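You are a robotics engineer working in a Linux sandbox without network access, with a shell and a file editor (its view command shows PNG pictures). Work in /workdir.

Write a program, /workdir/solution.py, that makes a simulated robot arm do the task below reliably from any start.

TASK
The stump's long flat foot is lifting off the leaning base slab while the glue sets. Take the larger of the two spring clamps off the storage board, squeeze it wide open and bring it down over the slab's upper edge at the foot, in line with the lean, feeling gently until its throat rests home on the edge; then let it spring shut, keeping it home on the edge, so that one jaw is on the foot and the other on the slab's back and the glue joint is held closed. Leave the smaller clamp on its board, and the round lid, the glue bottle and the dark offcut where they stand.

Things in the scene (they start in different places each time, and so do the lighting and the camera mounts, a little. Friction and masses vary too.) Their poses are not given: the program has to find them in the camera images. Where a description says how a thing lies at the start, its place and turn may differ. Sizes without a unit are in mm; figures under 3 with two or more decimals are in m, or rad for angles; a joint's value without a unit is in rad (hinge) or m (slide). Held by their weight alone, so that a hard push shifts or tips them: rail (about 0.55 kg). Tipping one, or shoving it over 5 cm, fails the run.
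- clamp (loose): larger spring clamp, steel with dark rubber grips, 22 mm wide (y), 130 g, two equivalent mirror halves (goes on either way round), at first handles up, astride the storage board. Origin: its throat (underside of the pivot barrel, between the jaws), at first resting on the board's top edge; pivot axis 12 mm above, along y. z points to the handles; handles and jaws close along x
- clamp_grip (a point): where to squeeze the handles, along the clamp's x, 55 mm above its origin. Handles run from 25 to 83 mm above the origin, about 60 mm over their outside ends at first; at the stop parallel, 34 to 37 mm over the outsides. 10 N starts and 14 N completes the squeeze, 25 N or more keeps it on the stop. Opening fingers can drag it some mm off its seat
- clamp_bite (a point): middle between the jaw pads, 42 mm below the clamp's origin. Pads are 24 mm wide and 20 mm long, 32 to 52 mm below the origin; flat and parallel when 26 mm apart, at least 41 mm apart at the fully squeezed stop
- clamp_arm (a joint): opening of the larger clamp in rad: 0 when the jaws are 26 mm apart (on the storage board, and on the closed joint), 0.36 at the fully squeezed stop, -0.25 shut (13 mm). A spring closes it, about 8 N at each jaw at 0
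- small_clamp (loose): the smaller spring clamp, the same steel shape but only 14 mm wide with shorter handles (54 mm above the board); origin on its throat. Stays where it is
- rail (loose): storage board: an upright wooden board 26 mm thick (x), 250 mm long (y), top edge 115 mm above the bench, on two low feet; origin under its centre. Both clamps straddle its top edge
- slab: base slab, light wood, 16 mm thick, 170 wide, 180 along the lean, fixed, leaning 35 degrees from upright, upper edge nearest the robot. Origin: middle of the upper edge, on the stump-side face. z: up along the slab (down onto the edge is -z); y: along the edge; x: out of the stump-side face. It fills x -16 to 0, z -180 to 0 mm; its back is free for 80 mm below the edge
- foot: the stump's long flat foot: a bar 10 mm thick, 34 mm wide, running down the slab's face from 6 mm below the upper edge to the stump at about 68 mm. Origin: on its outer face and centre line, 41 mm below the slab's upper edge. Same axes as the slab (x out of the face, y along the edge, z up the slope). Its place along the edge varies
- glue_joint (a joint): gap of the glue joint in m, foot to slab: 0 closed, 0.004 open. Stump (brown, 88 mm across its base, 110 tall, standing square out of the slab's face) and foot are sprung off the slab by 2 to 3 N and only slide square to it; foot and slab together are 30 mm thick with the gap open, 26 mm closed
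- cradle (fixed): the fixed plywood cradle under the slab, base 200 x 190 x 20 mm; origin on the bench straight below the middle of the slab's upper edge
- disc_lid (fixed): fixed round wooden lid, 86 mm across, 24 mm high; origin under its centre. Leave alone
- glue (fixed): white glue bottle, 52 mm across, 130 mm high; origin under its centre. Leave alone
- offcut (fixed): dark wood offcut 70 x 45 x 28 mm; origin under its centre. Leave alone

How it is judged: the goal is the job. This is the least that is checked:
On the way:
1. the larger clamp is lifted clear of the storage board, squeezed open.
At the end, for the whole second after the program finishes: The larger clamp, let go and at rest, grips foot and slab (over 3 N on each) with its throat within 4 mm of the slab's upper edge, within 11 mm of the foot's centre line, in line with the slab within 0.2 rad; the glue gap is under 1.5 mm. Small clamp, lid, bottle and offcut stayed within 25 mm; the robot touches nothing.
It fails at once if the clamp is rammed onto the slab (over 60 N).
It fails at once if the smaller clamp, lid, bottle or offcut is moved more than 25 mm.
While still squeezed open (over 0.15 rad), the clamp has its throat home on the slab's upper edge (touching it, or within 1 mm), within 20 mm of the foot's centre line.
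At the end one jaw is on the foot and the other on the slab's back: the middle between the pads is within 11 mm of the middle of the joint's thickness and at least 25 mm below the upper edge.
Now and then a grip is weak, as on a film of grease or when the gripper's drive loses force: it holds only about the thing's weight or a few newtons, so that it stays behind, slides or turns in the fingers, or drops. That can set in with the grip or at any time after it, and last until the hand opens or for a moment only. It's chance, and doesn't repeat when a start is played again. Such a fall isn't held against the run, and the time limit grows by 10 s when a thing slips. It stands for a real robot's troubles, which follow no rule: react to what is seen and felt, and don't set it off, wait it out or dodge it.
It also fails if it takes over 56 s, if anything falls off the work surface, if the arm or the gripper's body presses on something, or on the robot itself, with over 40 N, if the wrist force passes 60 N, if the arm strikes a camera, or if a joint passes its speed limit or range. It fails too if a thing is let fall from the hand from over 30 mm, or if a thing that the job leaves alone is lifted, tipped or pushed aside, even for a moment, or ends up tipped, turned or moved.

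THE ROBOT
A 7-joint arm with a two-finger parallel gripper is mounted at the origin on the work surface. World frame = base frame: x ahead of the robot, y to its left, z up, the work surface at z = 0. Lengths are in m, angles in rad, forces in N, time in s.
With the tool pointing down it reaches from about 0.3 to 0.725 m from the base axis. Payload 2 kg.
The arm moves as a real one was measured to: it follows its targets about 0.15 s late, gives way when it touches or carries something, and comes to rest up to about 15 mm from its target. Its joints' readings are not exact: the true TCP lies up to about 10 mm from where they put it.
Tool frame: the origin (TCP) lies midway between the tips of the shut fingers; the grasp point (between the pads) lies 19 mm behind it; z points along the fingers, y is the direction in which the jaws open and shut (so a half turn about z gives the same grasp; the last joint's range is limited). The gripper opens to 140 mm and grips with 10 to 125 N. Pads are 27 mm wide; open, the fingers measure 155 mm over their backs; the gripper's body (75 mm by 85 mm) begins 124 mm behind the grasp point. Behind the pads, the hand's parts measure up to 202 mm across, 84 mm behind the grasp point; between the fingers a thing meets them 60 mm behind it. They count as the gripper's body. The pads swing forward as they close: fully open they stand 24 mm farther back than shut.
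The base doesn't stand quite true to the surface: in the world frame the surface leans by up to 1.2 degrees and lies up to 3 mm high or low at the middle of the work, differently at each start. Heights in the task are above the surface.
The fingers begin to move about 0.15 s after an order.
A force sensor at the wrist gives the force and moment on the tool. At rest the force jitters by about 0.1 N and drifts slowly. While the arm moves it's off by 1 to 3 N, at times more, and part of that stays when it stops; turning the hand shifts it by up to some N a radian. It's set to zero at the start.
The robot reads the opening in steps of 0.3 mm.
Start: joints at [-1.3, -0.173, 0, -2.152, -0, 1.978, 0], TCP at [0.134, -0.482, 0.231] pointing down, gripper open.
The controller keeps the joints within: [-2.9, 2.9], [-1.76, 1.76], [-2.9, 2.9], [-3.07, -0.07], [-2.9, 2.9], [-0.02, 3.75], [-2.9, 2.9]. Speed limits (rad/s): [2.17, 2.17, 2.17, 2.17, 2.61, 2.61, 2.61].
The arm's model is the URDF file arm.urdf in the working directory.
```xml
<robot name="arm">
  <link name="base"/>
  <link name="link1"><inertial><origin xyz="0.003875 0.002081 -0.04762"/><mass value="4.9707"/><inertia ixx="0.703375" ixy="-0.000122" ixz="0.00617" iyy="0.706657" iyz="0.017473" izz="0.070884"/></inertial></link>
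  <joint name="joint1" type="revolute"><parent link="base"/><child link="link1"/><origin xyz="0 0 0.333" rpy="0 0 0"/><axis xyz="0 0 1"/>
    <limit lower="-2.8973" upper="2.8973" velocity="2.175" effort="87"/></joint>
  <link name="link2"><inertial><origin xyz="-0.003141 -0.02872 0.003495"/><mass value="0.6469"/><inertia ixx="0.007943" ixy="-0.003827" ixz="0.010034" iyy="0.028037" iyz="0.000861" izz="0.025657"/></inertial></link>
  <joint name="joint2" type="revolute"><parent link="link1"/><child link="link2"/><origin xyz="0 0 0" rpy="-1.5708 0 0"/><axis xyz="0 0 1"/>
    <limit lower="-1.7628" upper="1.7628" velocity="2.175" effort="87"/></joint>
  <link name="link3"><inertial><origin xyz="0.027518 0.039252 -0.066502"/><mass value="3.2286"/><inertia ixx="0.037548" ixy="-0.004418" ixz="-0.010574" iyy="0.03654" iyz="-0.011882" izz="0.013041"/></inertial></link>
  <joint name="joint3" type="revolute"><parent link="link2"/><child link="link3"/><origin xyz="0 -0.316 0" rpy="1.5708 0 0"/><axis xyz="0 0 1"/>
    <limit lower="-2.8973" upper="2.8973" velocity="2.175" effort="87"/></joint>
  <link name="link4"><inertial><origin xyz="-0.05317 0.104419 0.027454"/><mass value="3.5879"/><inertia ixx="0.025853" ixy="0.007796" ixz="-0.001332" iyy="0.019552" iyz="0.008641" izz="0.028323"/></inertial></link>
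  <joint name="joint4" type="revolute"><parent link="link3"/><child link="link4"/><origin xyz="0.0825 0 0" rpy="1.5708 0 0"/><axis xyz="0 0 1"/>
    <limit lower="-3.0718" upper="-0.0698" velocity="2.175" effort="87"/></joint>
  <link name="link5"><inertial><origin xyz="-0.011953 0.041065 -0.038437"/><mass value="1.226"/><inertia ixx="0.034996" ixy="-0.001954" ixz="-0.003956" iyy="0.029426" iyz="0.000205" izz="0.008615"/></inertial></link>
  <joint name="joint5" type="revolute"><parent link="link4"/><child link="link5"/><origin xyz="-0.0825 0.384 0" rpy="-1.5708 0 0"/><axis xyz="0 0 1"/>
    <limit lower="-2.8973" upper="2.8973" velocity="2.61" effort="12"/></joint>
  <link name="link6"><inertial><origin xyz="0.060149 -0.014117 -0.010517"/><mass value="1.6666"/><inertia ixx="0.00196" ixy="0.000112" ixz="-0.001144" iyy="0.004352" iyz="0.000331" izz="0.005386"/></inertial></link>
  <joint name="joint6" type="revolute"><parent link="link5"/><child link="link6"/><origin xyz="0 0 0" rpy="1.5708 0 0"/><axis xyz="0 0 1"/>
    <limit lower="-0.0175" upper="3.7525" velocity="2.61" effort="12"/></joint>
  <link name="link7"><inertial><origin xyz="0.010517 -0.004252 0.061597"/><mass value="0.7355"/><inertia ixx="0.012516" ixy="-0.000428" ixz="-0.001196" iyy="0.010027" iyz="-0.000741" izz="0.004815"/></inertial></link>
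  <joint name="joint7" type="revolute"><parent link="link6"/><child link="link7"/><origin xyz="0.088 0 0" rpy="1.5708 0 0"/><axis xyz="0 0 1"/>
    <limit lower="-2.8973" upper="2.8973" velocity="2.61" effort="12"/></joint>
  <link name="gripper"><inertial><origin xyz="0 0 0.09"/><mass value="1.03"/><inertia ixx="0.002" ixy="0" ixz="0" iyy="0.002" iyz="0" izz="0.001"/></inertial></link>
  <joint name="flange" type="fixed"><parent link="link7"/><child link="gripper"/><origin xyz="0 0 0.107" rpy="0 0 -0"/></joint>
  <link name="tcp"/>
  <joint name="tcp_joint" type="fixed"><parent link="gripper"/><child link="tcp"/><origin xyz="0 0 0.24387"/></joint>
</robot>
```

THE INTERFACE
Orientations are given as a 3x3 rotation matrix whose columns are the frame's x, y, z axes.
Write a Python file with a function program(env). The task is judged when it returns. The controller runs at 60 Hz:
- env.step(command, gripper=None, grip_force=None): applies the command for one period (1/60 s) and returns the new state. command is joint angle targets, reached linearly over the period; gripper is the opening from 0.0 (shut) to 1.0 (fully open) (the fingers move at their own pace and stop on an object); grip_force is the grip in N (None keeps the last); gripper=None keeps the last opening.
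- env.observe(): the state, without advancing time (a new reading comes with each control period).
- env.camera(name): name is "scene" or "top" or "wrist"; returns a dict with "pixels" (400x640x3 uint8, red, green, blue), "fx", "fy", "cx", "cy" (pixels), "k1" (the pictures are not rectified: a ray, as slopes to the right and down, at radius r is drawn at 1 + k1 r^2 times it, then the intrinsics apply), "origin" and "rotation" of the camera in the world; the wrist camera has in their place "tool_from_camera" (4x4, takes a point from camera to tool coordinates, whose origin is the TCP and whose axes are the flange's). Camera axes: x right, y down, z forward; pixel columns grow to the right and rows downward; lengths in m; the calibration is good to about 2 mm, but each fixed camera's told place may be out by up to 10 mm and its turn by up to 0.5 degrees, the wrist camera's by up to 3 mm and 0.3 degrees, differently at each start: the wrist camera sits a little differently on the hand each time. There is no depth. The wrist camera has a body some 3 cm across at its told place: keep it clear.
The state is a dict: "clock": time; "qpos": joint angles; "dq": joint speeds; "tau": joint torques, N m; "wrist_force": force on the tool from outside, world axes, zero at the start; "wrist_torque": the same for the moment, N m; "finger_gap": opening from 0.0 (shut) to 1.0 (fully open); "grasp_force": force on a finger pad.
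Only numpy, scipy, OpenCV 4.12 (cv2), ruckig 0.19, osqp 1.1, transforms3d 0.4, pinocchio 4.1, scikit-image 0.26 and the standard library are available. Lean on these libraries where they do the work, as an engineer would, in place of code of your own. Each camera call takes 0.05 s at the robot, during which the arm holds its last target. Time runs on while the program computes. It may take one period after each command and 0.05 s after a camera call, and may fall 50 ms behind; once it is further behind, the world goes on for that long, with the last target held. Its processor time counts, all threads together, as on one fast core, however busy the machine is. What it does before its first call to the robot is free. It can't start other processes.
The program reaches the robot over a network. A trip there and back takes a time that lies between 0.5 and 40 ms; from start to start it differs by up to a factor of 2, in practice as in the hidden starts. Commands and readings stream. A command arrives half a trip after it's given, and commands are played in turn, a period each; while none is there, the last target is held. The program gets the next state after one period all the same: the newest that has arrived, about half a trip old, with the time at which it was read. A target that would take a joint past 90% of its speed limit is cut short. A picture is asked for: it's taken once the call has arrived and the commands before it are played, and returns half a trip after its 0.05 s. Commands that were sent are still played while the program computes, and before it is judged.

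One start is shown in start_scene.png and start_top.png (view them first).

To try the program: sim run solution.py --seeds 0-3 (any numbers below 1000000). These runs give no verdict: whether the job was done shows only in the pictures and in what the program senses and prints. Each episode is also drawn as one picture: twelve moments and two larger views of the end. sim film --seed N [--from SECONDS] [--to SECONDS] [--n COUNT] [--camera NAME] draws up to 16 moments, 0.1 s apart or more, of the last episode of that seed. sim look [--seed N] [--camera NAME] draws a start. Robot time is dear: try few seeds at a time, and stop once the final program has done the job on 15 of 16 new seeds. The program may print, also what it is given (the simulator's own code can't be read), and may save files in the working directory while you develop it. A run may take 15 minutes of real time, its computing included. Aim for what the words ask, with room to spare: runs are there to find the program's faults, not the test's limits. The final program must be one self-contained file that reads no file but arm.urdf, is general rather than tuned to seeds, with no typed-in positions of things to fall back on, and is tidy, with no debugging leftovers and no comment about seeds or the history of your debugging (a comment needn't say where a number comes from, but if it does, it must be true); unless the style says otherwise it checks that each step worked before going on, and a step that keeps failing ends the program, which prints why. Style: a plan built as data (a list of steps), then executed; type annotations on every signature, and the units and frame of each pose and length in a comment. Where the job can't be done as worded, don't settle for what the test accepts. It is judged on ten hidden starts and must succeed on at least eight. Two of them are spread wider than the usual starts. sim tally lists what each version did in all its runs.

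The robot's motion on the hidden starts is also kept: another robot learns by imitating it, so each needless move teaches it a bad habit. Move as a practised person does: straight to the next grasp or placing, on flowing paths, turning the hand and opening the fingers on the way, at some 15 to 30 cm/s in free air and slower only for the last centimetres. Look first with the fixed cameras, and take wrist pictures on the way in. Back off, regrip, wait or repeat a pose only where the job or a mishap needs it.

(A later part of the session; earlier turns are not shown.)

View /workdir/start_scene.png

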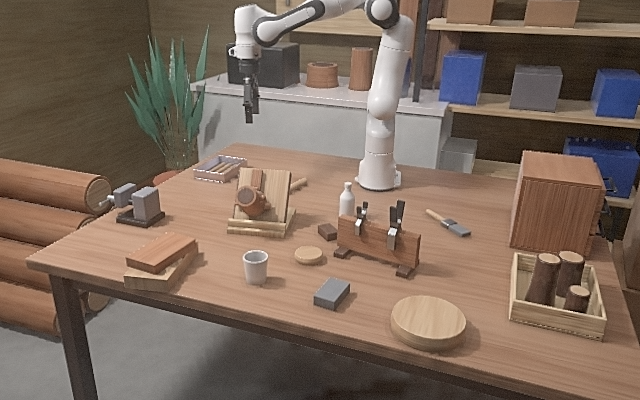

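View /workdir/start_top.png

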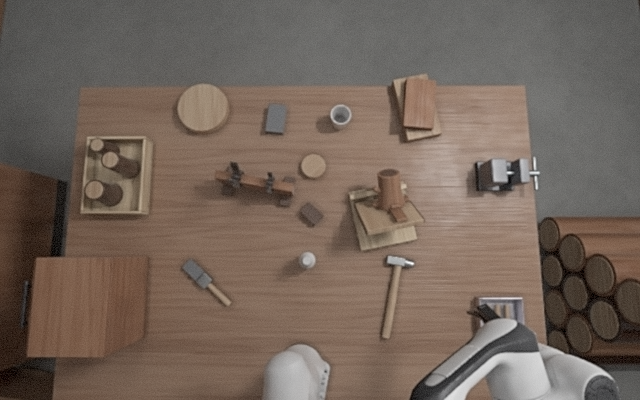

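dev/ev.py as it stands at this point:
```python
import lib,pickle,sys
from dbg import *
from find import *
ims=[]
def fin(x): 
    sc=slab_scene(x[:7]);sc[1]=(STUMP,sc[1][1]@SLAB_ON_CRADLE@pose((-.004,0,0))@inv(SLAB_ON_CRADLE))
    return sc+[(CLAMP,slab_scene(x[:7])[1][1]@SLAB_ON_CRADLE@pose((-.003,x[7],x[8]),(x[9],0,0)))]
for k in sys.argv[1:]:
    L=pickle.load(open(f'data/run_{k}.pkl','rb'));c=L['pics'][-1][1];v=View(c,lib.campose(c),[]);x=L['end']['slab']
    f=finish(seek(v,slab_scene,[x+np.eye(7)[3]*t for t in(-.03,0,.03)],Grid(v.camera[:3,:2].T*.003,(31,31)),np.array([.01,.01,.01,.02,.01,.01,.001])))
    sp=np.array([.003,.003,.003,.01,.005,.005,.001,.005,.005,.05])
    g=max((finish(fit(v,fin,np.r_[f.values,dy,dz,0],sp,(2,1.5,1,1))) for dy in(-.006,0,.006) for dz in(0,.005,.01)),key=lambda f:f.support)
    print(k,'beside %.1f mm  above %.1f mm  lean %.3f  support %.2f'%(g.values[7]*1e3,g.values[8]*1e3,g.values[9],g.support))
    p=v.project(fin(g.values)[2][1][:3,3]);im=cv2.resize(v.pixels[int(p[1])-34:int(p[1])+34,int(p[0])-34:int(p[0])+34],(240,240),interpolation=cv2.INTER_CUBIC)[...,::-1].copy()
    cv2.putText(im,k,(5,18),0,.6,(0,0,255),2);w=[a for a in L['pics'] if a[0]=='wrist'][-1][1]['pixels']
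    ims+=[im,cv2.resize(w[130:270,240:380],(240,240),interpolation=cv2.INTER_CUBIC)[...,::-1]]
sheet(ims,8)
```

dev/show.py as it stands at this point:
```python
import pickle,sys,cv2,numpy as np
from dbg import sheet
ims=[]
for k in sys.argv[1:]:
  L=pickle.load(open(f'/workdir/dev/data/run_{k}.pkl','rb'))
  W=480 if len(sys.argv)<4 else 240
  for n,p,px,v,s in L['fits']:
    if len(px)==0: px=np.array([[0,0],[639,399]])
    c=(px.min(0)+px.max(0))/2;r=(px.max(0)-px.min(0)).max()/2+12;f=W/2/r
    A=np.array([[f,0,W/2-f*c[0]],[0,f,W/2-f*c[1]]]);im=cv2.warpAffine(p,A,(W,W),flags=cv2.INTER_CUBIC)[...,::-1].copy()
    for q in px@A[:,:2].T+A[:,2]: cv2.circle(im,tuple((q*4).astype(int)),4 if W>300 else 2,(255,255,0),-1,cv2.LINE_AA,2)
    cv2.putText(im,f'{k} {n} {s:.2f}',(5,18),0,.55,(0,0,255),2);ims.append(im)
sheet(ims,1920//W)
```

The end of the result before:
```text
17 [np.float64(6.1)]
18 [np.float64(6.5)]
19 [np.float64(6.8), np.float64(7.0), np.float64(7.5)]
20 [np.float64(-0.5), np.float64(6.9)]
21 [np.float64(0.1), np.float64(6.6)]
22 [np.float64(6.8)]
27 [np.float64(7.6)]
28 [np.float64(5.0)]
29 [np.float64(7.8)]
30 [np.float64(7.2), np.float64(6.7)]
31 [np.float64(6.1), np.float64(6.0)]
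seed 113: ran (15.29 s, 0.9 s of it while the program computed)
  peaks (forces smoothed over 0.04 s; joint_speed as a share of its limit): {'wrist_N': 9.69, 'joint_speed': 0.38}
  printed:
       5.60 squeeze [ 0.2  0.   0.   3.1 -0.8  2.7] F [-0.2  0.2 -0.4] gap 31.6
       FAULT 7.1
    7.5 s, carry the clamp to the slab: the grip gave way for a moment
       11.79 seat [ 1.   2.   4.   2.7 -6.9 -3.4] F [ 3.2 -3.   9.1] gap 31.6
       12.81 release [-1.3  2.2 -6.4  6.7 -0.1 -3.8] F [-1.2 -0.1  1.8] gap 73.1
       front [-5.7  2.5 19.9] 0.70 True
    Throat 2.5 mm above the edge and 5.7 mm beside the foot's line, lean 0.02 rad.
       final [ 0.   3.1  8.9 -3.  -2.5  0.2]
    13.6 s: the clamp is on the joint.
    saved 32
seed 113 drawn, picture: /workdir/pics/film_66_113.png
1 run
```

```bash
cd /workdir; md5sum solution.py; sim run solution.py --seeds 200-207 | grep -v drawn
```

```text
8c40d26d051399dae4382d235429fb73  solution.py
seed 200: ran (13.66 s, 0.79 s of it while the program computed)
  peaks (forces smoothed over 0.04 s; joint_speed as a share of its limit): {'wrist_N': 10.64, 'joint_speed': 0.36}
  printed:
    Throat 1.0 mm above the edge and 0.9 mm beside the foot's line, lean 0.01 rad.
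    12.1 s: the clamp is on the joint.
seed 201: ran (13.35 s, 0.85 s of it while the program computed)
  peaks (forces smoothed over 0.04 s; joint_speed as a share of its limit): {'wrist_N': 12.08, 'joint_speed': 0.51}
  printed:
    Throat 0.7 mm above the edge and 2.9 mm beside the foot's line, lean 0.01 rad.
    11.7 s: the clamp is on the joint.
seed 202: ran (14.19 s, 0.78 s of it while the program computed)
  peaks (forces smoothed over 0.04 s; joint_speed as a share of its limit): {'wrist_N': 12.85, 'joint_speed': 0.53}
  printed:
    Throat -0.6 mm above the edge and 2.1 mm beside the foot's line, lean 0.02 rad.
    12.6 s: the clamp is on the joint.
seed 203: ran (13.31 s, 0.88 s of it while the program computed)
  peaks (forces smoothed over 0.04 s; joint_speed as a share of its limit): {'wrist_N': 12.62, 'joint_speed': 0.53}
  printed:
    Throat -1.5 mm above the edge and 3.8 mm beside the foot's line, lean 0.00 rad.
    11.6 s: the clamp is on the joint.
seed 204: ran (13.72 s, 0.79 s of it while the program computed)
  peaks (forces smoothed over 0.04 s; joint_speed as a share of its limit): {'wrist_N': 12.51, 'joint_speed': 0.47}
  printed:
    Throat -0.2 mm above the edge and 0.6 mm beside the foot's line, lean 0.03 rad.
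    12.1 s: the clamp is on the joint.
seed 205: ran (13.14 s, 0.81 s of it while the program computed)
  peaks (forces smoothed over 0.04 s; joint_speed as a share of its limit): {'wrist_N': 11.88, 'joint_speed': 0.41}
  printed:
    Throat -0.2 mm above the edge and 3.4 mm beside the foot's line, lean 0.00 rad.
    11.5 s: the clamp is on the joint.
seed 206: ran (13.7 s, 0.77 s of it while the program computed)
  peaks (forces smoothed over 0.04 s; joint_speed as a share of its limit): {'wrist_N': 13.25, 'joint_speed': 0.4}
  printed:
    Throat -0.2 mm above the edge and 7.1 mm beside the foot's line, lean 0.06 rad.
    12.1 s: the clamp is on the joint.
seed 207: ran (13.36 s, 0.8 s of it while the program computed)
  peaks (forces smoothed over 0.04 s; joint_speed as a share of its limit): {'wrist_N': 13.99, 'joint_speed': 0.46}
  printed:
    Throat -0.1 mm above the edge and 0.9 mm beside the foot's line, lean 0.00 rad.
    11.7 s: the clamp is on the joint.
8 run
```

```bash
cd /workdir; sim run solution.py --seeds 208-215 | grep -v drawn; python - <<'E'
import cv2,glob,numpy as np
ims=[]
for s in range(200,216):
    im=cv2.imread(sorted(glob.glob(f'pics/film_*_{s}.png'))[-1]);c=cv2.resize(im[800:980,190:410],(440,360),interpolation=cv2.INTER_CUBIC)
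    cv2.putText(c,str(s),(6,24),0,.8,(0,0,255),2);ims.append(c)
cv2.imwrite('dev/z.png',np.vstack([np.hstack(ims[i:i+4]) for i in range(0,16,4)]))
E
sim tally
```

View /workdir/dev/z.png

```text
seed 208: ran (13.49 s, 0.87 s of it while the program computed)
  peaks (forces smoothed over 0.04 s; joint_speed as a share of its limit): {'wrist_N': 14.86, 'joint_speed': 0.53}
  printed:
    Throat 0.5 mm above the edge and 2.3 mm beside the foot's line, lean 0.03 rad.
    11.8 s: the clamp is on the joint.
seed 209: ran (13.54 s, 0.85 s of it while the program computed)
  peaks (forces smoothed over 0.04 s; joint_speed as a share of its limit): {'wrist_N': 11.65, 'joint_speed': 0.53}
  printed:
    Throat 1.4 mm above the edge and 3.6 mm beside the foot's line, lean 0.01 rad.
    11.9 s: the clamp is on the joint.
seed 210: ran (14.57 s, 0.81 s of it while the program computed)
  peaks (forces smoothed over 0.04 s; joint_speed as a share of its limit): {'wrist_N': 9.49, 'joint_speed': 0.4}
  printed:
    Throat 0.9 mm above the edge and 9.0 mm beside the foot's line, lean 0.03 rad.
    13.0 s: the clamp is on the joint.
seed 211: ran (13.93 s, 0.88 s of it while the program computed)
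  peaks (forces smoothed over 0.04 s; joint_speed as a share of its limit): {'wrist_N': 15.65, 'joint_speed': 0.53}
  printed:
    Throat 1.3 mm above the edge and 3.9 mm beside the foot's line, lean 0.03 rad.
    12.2 s: the clamp is on the joint.
seed 212: ran (15.98 s, 0.82 s of it while the program computed)
  peaks (forces smoothed over 0.04 s; joint_speed as a share of its limit): {'wrist_N': 8.21, 'joint_speed': 0.37}
  printed:
    Throat 2.5 mm above the edge and 6.3 mm beside the foot's line, lean 0.03 rad.
    14.4 s: the clamp is on the joint.
seed 213: ran (15.1 s, 0.83 s of it while the program computed)
  peaks (forces smoothed over 0.04 s; joint_speed as a share of its limit): {'wrist_N': 11.4, 'joint_speed': 0.37}
  printed:
    Throat -0.1 mm above the edge and 5.2 mm beside the foot's line, lean 0.00 rad.
    13.5 s: the clamp is on the joint.
seed 214: ran (14.13 s, 0.84 s of it while the program computed)
  peaks (forces smoothed over 0.04 s; joint_speed as a share of its limit): {'wrist_N': 17.39, 'joint_speed': 0.53}
  printed:
    Throat -0.1 mm above the edge and 2.3 mm beside the foot's line, lean 0.01 rad.
    12.5 s: the clamp is on the joint.
seed 215: ran (13.12 s, 0.88 s of it while the program computed)
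  peaks (forces smoothed over 0.04 s; joint_speed as a share of its limit): {'wrist_N': 15.49, 'joint_speed': 0.41}
  printed:
    Throat 0.4 mm above the edge and 3.6 mm beside the foot's line, lean 0.01 rad.
    11.4 s: the clamp is on the joint.
8 run
versions 1-12: 38 runs
version 13, dev/try.py: 2 runs, on seeds 4,15; peak wrist force 9 N, highest fall 0 mm, largest shift of a thing to be left alone 0 mm
version 14, dev/try.py: 2 runs, on seeds 4,9; peak wrist force 10 N, highest fall 197 mm, largest shift of a thing to be left alone 0 mm
version 15, dev/try.py: 1 runs, on seeds 9; peak wrist force 8 N, highest fall 180 mm, largest shift of a thing to be left alone 0 mm
version 16, dev/try.py: 1 runs, on seeds 9; peak wrist force 9 N, highest fall 180 mm, largest shift of a thing to be left alone 0 mm
version 17, dev/try.py: 1 runs, on seeds 9; peak wrist force 44 N, highest fall 197 mm, largest shift of a thing to be left alone 0 mm
version 18, dev/try.py: 3 runs, on seeds 7-9; peak wrist force 14 N, highest fall 180 mm, largest shift of a thing to be left alone 0 mm
version 19, solution.py: 4 runs, on seeds 100-103; peak wrist force 12 N, highest fall 0 mm, largest shift of a thing to be left alone 0 mm
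version 20, dev/try.py: 1 runs, on seeds 103; peak wrist force 10 N, highest fall 0 mm, largest shift of a thing to be left alone 0 mm
version 21, solution.py: 11 runs, on seeds 104-114; peak wrist force 14 N, highest fall 0 mm, largest shift of a thing to be left alone 0 mm
version 22, dev/try.py: 1 runs, on seeds 113; peak wrist force 12 N, highest fall 0 mm, largest shift of a thing to be left alone 0 mm
version 23, dev/try.py: 1 runs, on seeds 113; peak wrist force 10 N, highest fall 0 mm, largest shift of a thing to be left alone 0 mm
version 24, solution.py as it stands: 16 runs, on seeds 200-215; peak wrist force 17 N, highest fall 0 mm, largest shift of a thing to be left alone 0 mm
```

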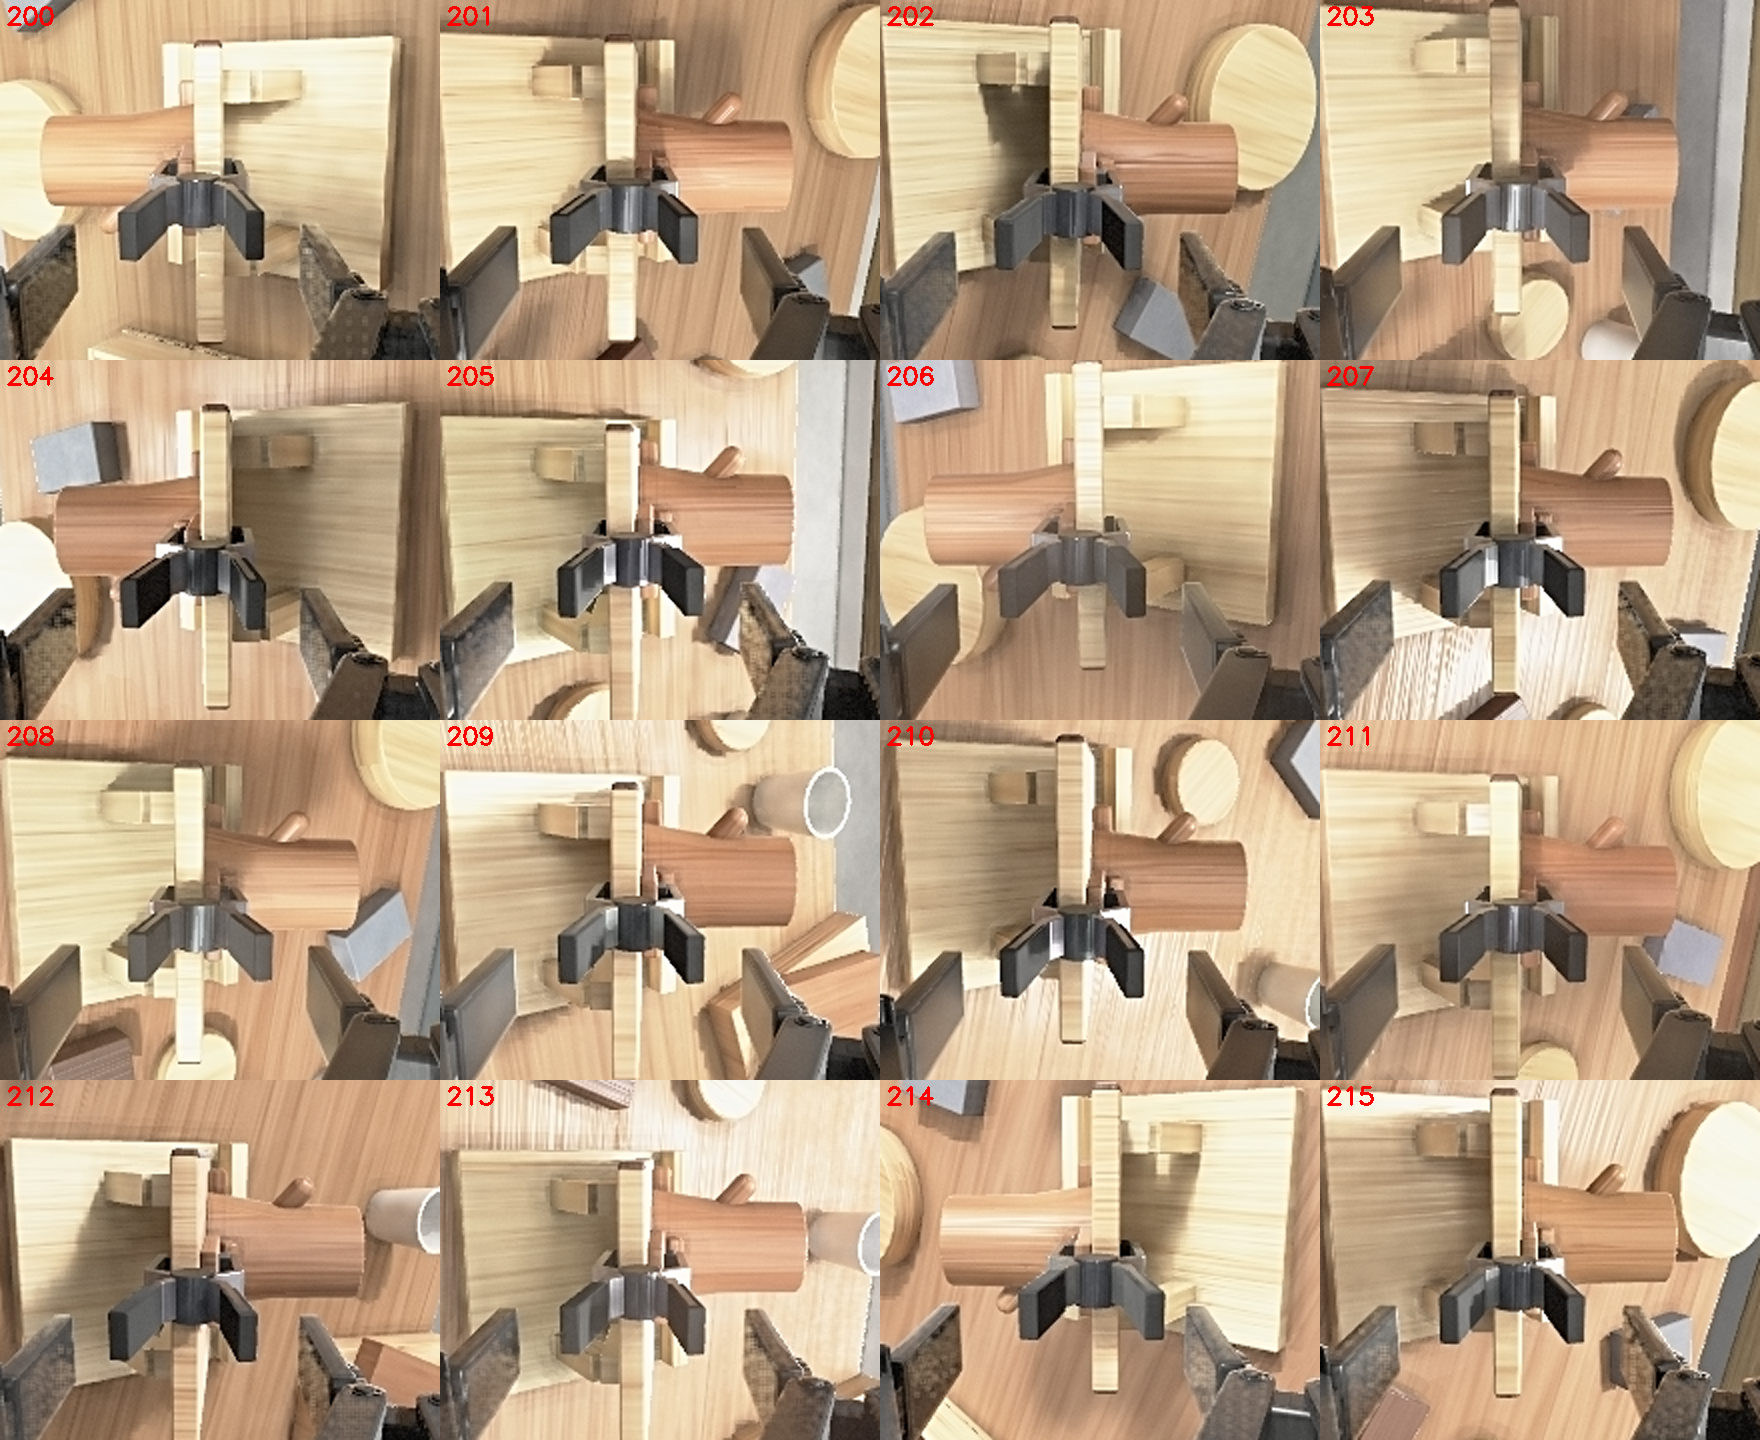

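```bash
cd /workdir; export OMP_NUM_THREADS=1; echo '{"v":1}' > dev/cfg.json; sim run dev/try.py --seeds 210; cd dev; python ev.py 33; python show.py 33
```

View /workdir/dev/z.png

```text
seed 210: ran (14.74 s, 0.92 s of it while the program computed)
  peaks (forces smoothed over 0.04 s; joint_speed as a share of its limit): {'wrist_N': 9.92, 'joint_speed': 0.4}
  printed:
       3.88 board_scene 0.71 [ 0.5895  0.2039 -0.0037] d [ 15.1  -0.7  -3.7 -20.2 -12.6 -23.5   0.2  -0.2]
       4.49 board_scene 0.75 [0.5866 0.2049 0.0007] d [-2.8  1.1  4.4 -2.6  6.2 -2.1  1.5  0.2]
       5.76 squeeze [ 0.8  0.   0.   2.4 -2.2  3.1] F [-0.  -0.1 -0. ] gap 31.8
       8.38 clamp0.36 0.75 [ 0.4056 -0.0554  0.3041] d [-1.9  2.3  0.5 -3.9 24.6 -4.8]
       8.50 slab_scene 0.63 [ 0.4195 -0.1044 -0.0033] d [-12.8  -4.9  -3.3  -2.2  -6.8  11.   -1.2]
       8.94 clamp0.36 0.73 [ 0.3636 -0.122   0.2723] d [-0.1 -0.6  2.   3.6  2.7  3.5]
       9.01 slab_scene 0.77 [ 0.418  -0.1026 -0.0024] d [-1.4  1.8  0.8  6.4 -0.4 12.2 -0.4]
       9.62 clamp0.36 0.72 [ 0.3838 -0.1183  0.2301] d [-0.1 -0.5  1.6  2.8  2.2 -0.2]
       9.68 slab_scene 0.77 [ 0.4206 -0.1016 -0.0022] d [ 2.5  1.   0.2  5.4 -1.7 -6.7  0.1]
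       11.18 clamp0.36 0.76 [ 0.4213 -0.1106  0.1786] d [-0.3 -0.2  0.2 -1.   1.3  4.4]
       11.22 slab_scene 0.70 [ 0.4217 -0.0998 -0.0003] d [1.2 1.7 1.9 6.8 0.4 1.4 0.1]
       11.22 seat [ 1.7  1.8  4.7  2.2  2.1 -1.7] F [ 2.3 -2.3 10.6] gap 31.8
       12.24 release [-1.9  3.7 -4.8  8.5  9.6 -3.7] F [-0.7  0.3  1.1] gap 73.3
       12.96 clamp0.00 0.70 [ 0.4205 -0.1134  0.1795] d [  7.2   0.6 -52.  -14.3 -26.1 -14.1]
       12.96 slab_scene 0.66 [ 0.4202 -0.1004 -0.0056] d [ -1.5  -0.5  -5.3 -16.7   5.5   5.1   0.3]
       12.96 slab_scene 0.70 [ 0.3971 -0.1075 -0.0154] d [-23.1  -7.1  -9.8  73.1 -27.   -9.5   1.9]
       front [-8.7  1.  27.4] 0.74 True
    Throat 1.0 mm above the edge and 8.7 mm beside the foot's line, lean 0.03 rad.
       final [-1.3  3.5 10.2 -9.4 -8.4  3.6]
    13.0 s: the clamp is on the joint.
    saved 33
seed 210 drawn, picture: /workdir/pics/film_83_210.png
1 run
33 beside -7.9 mm  above 0.0 mm  lean 0.009  support 0.76
```

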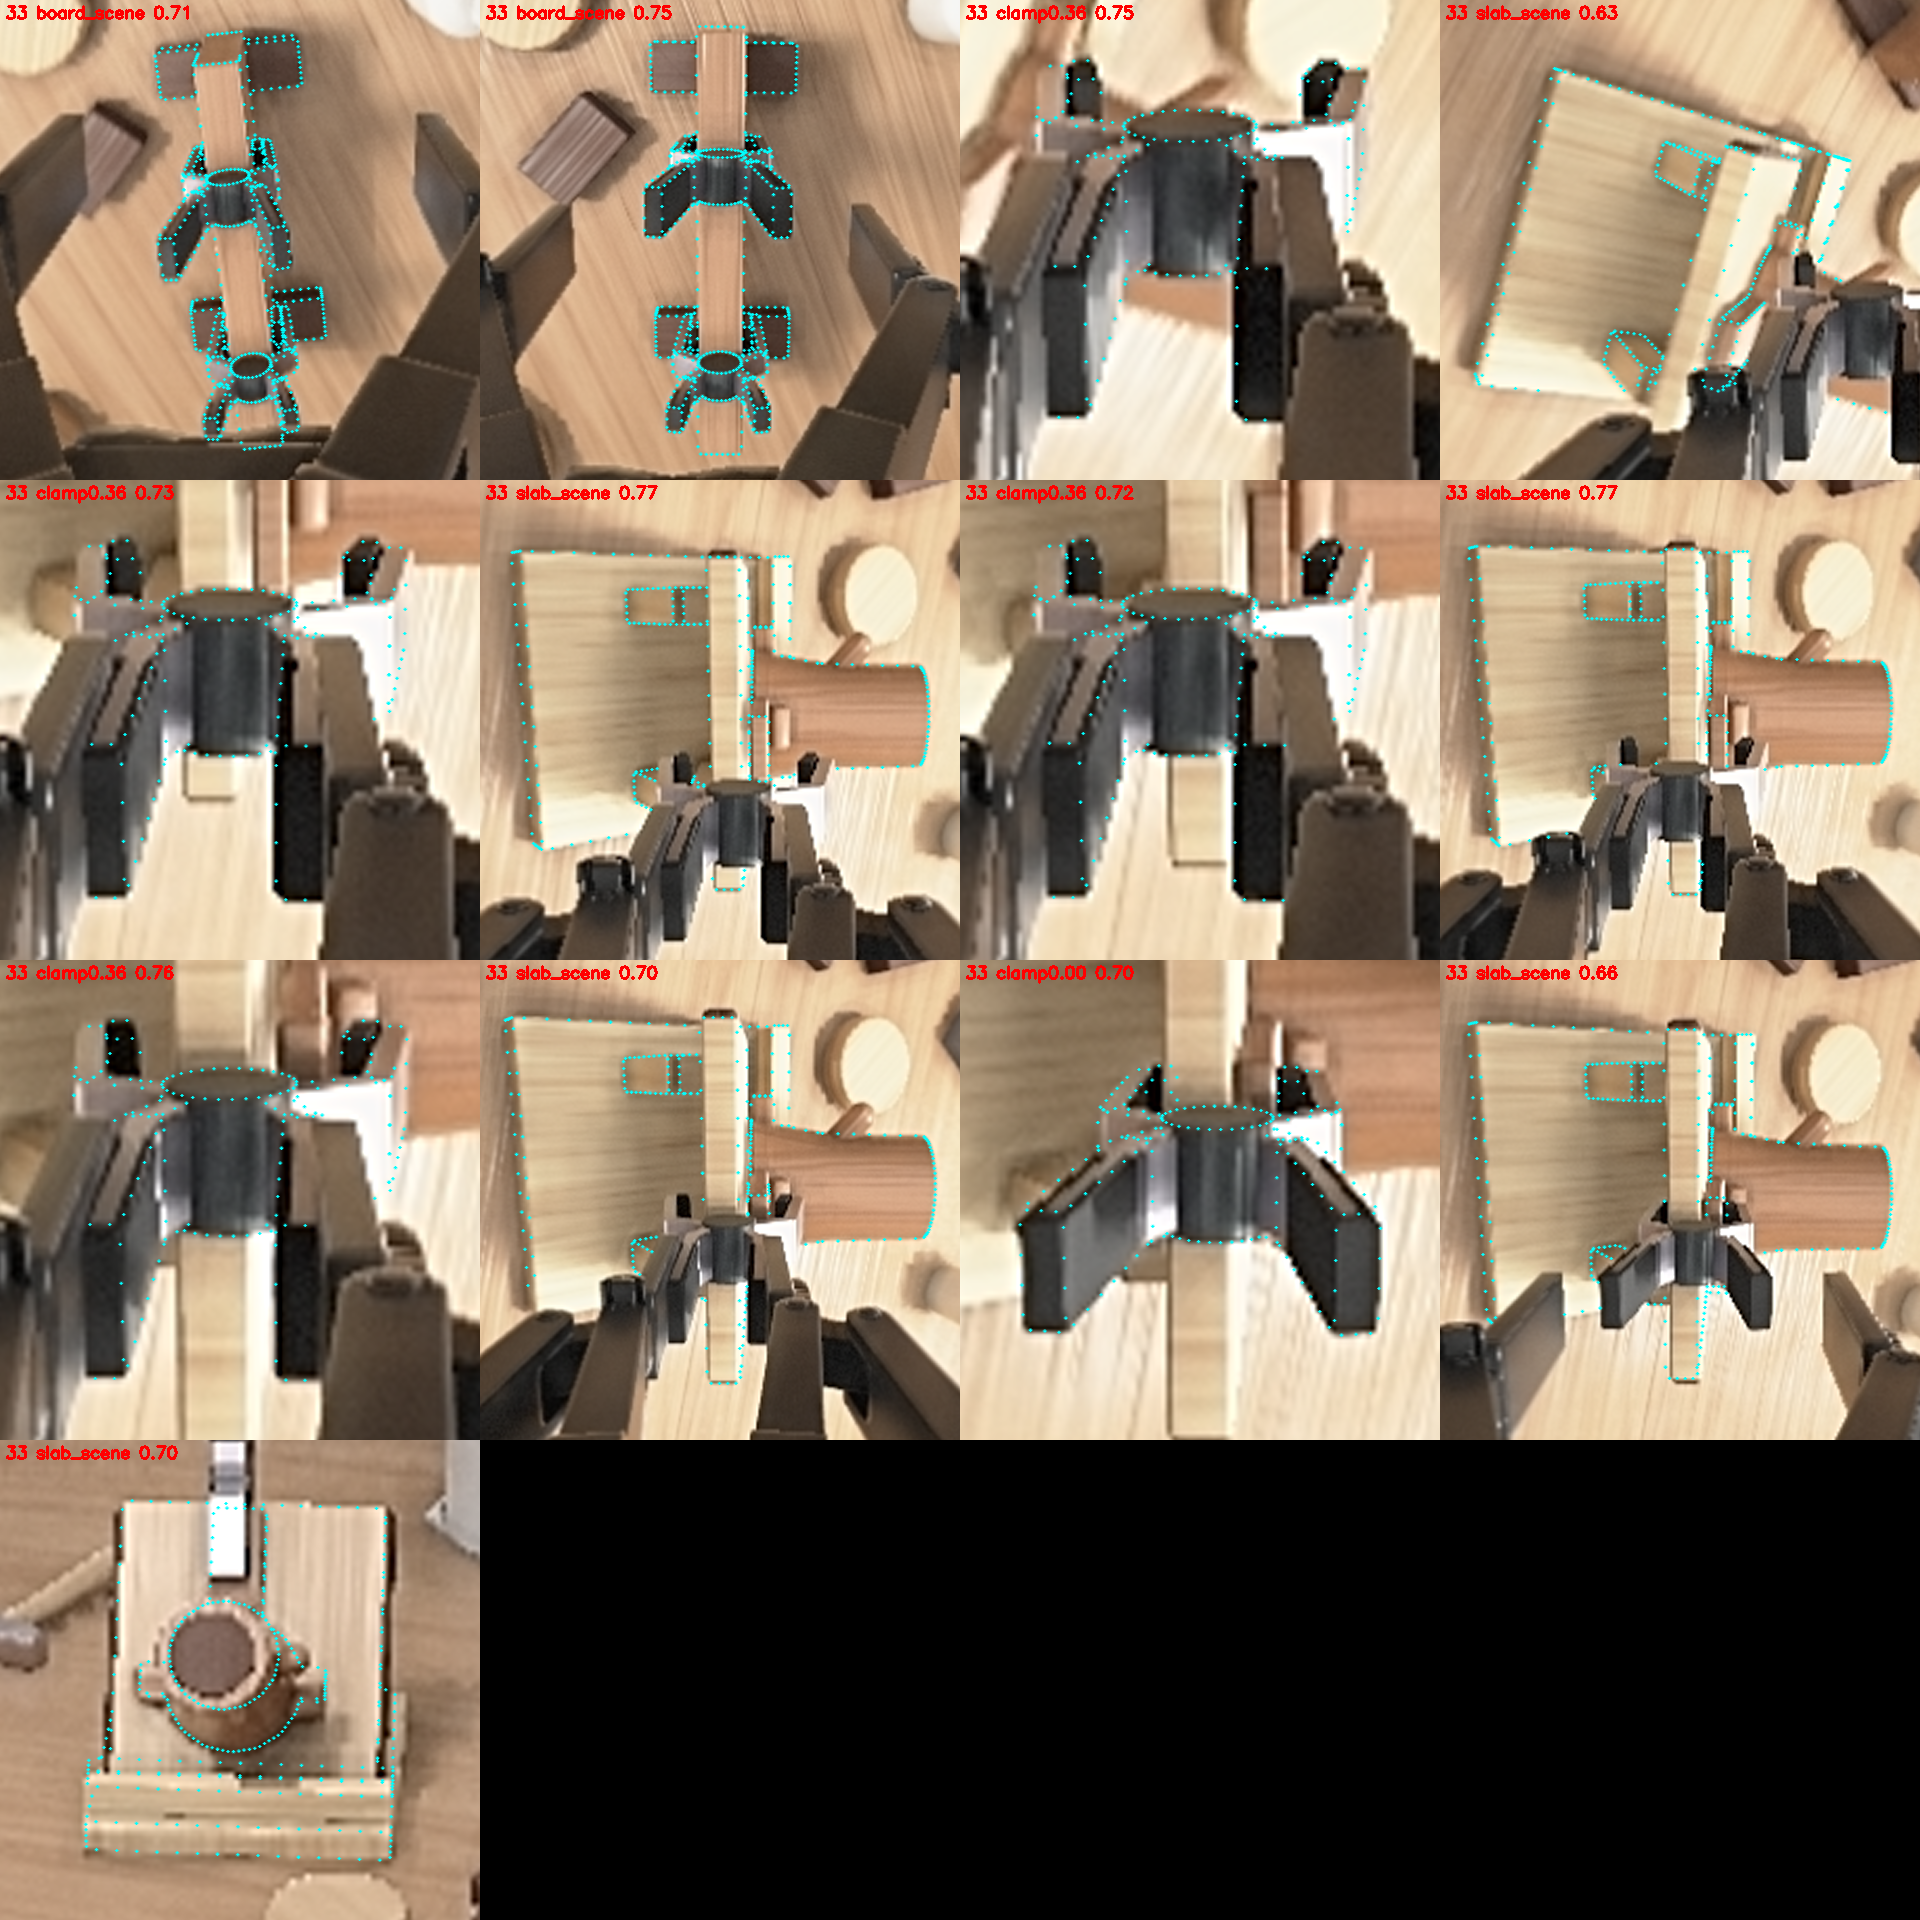

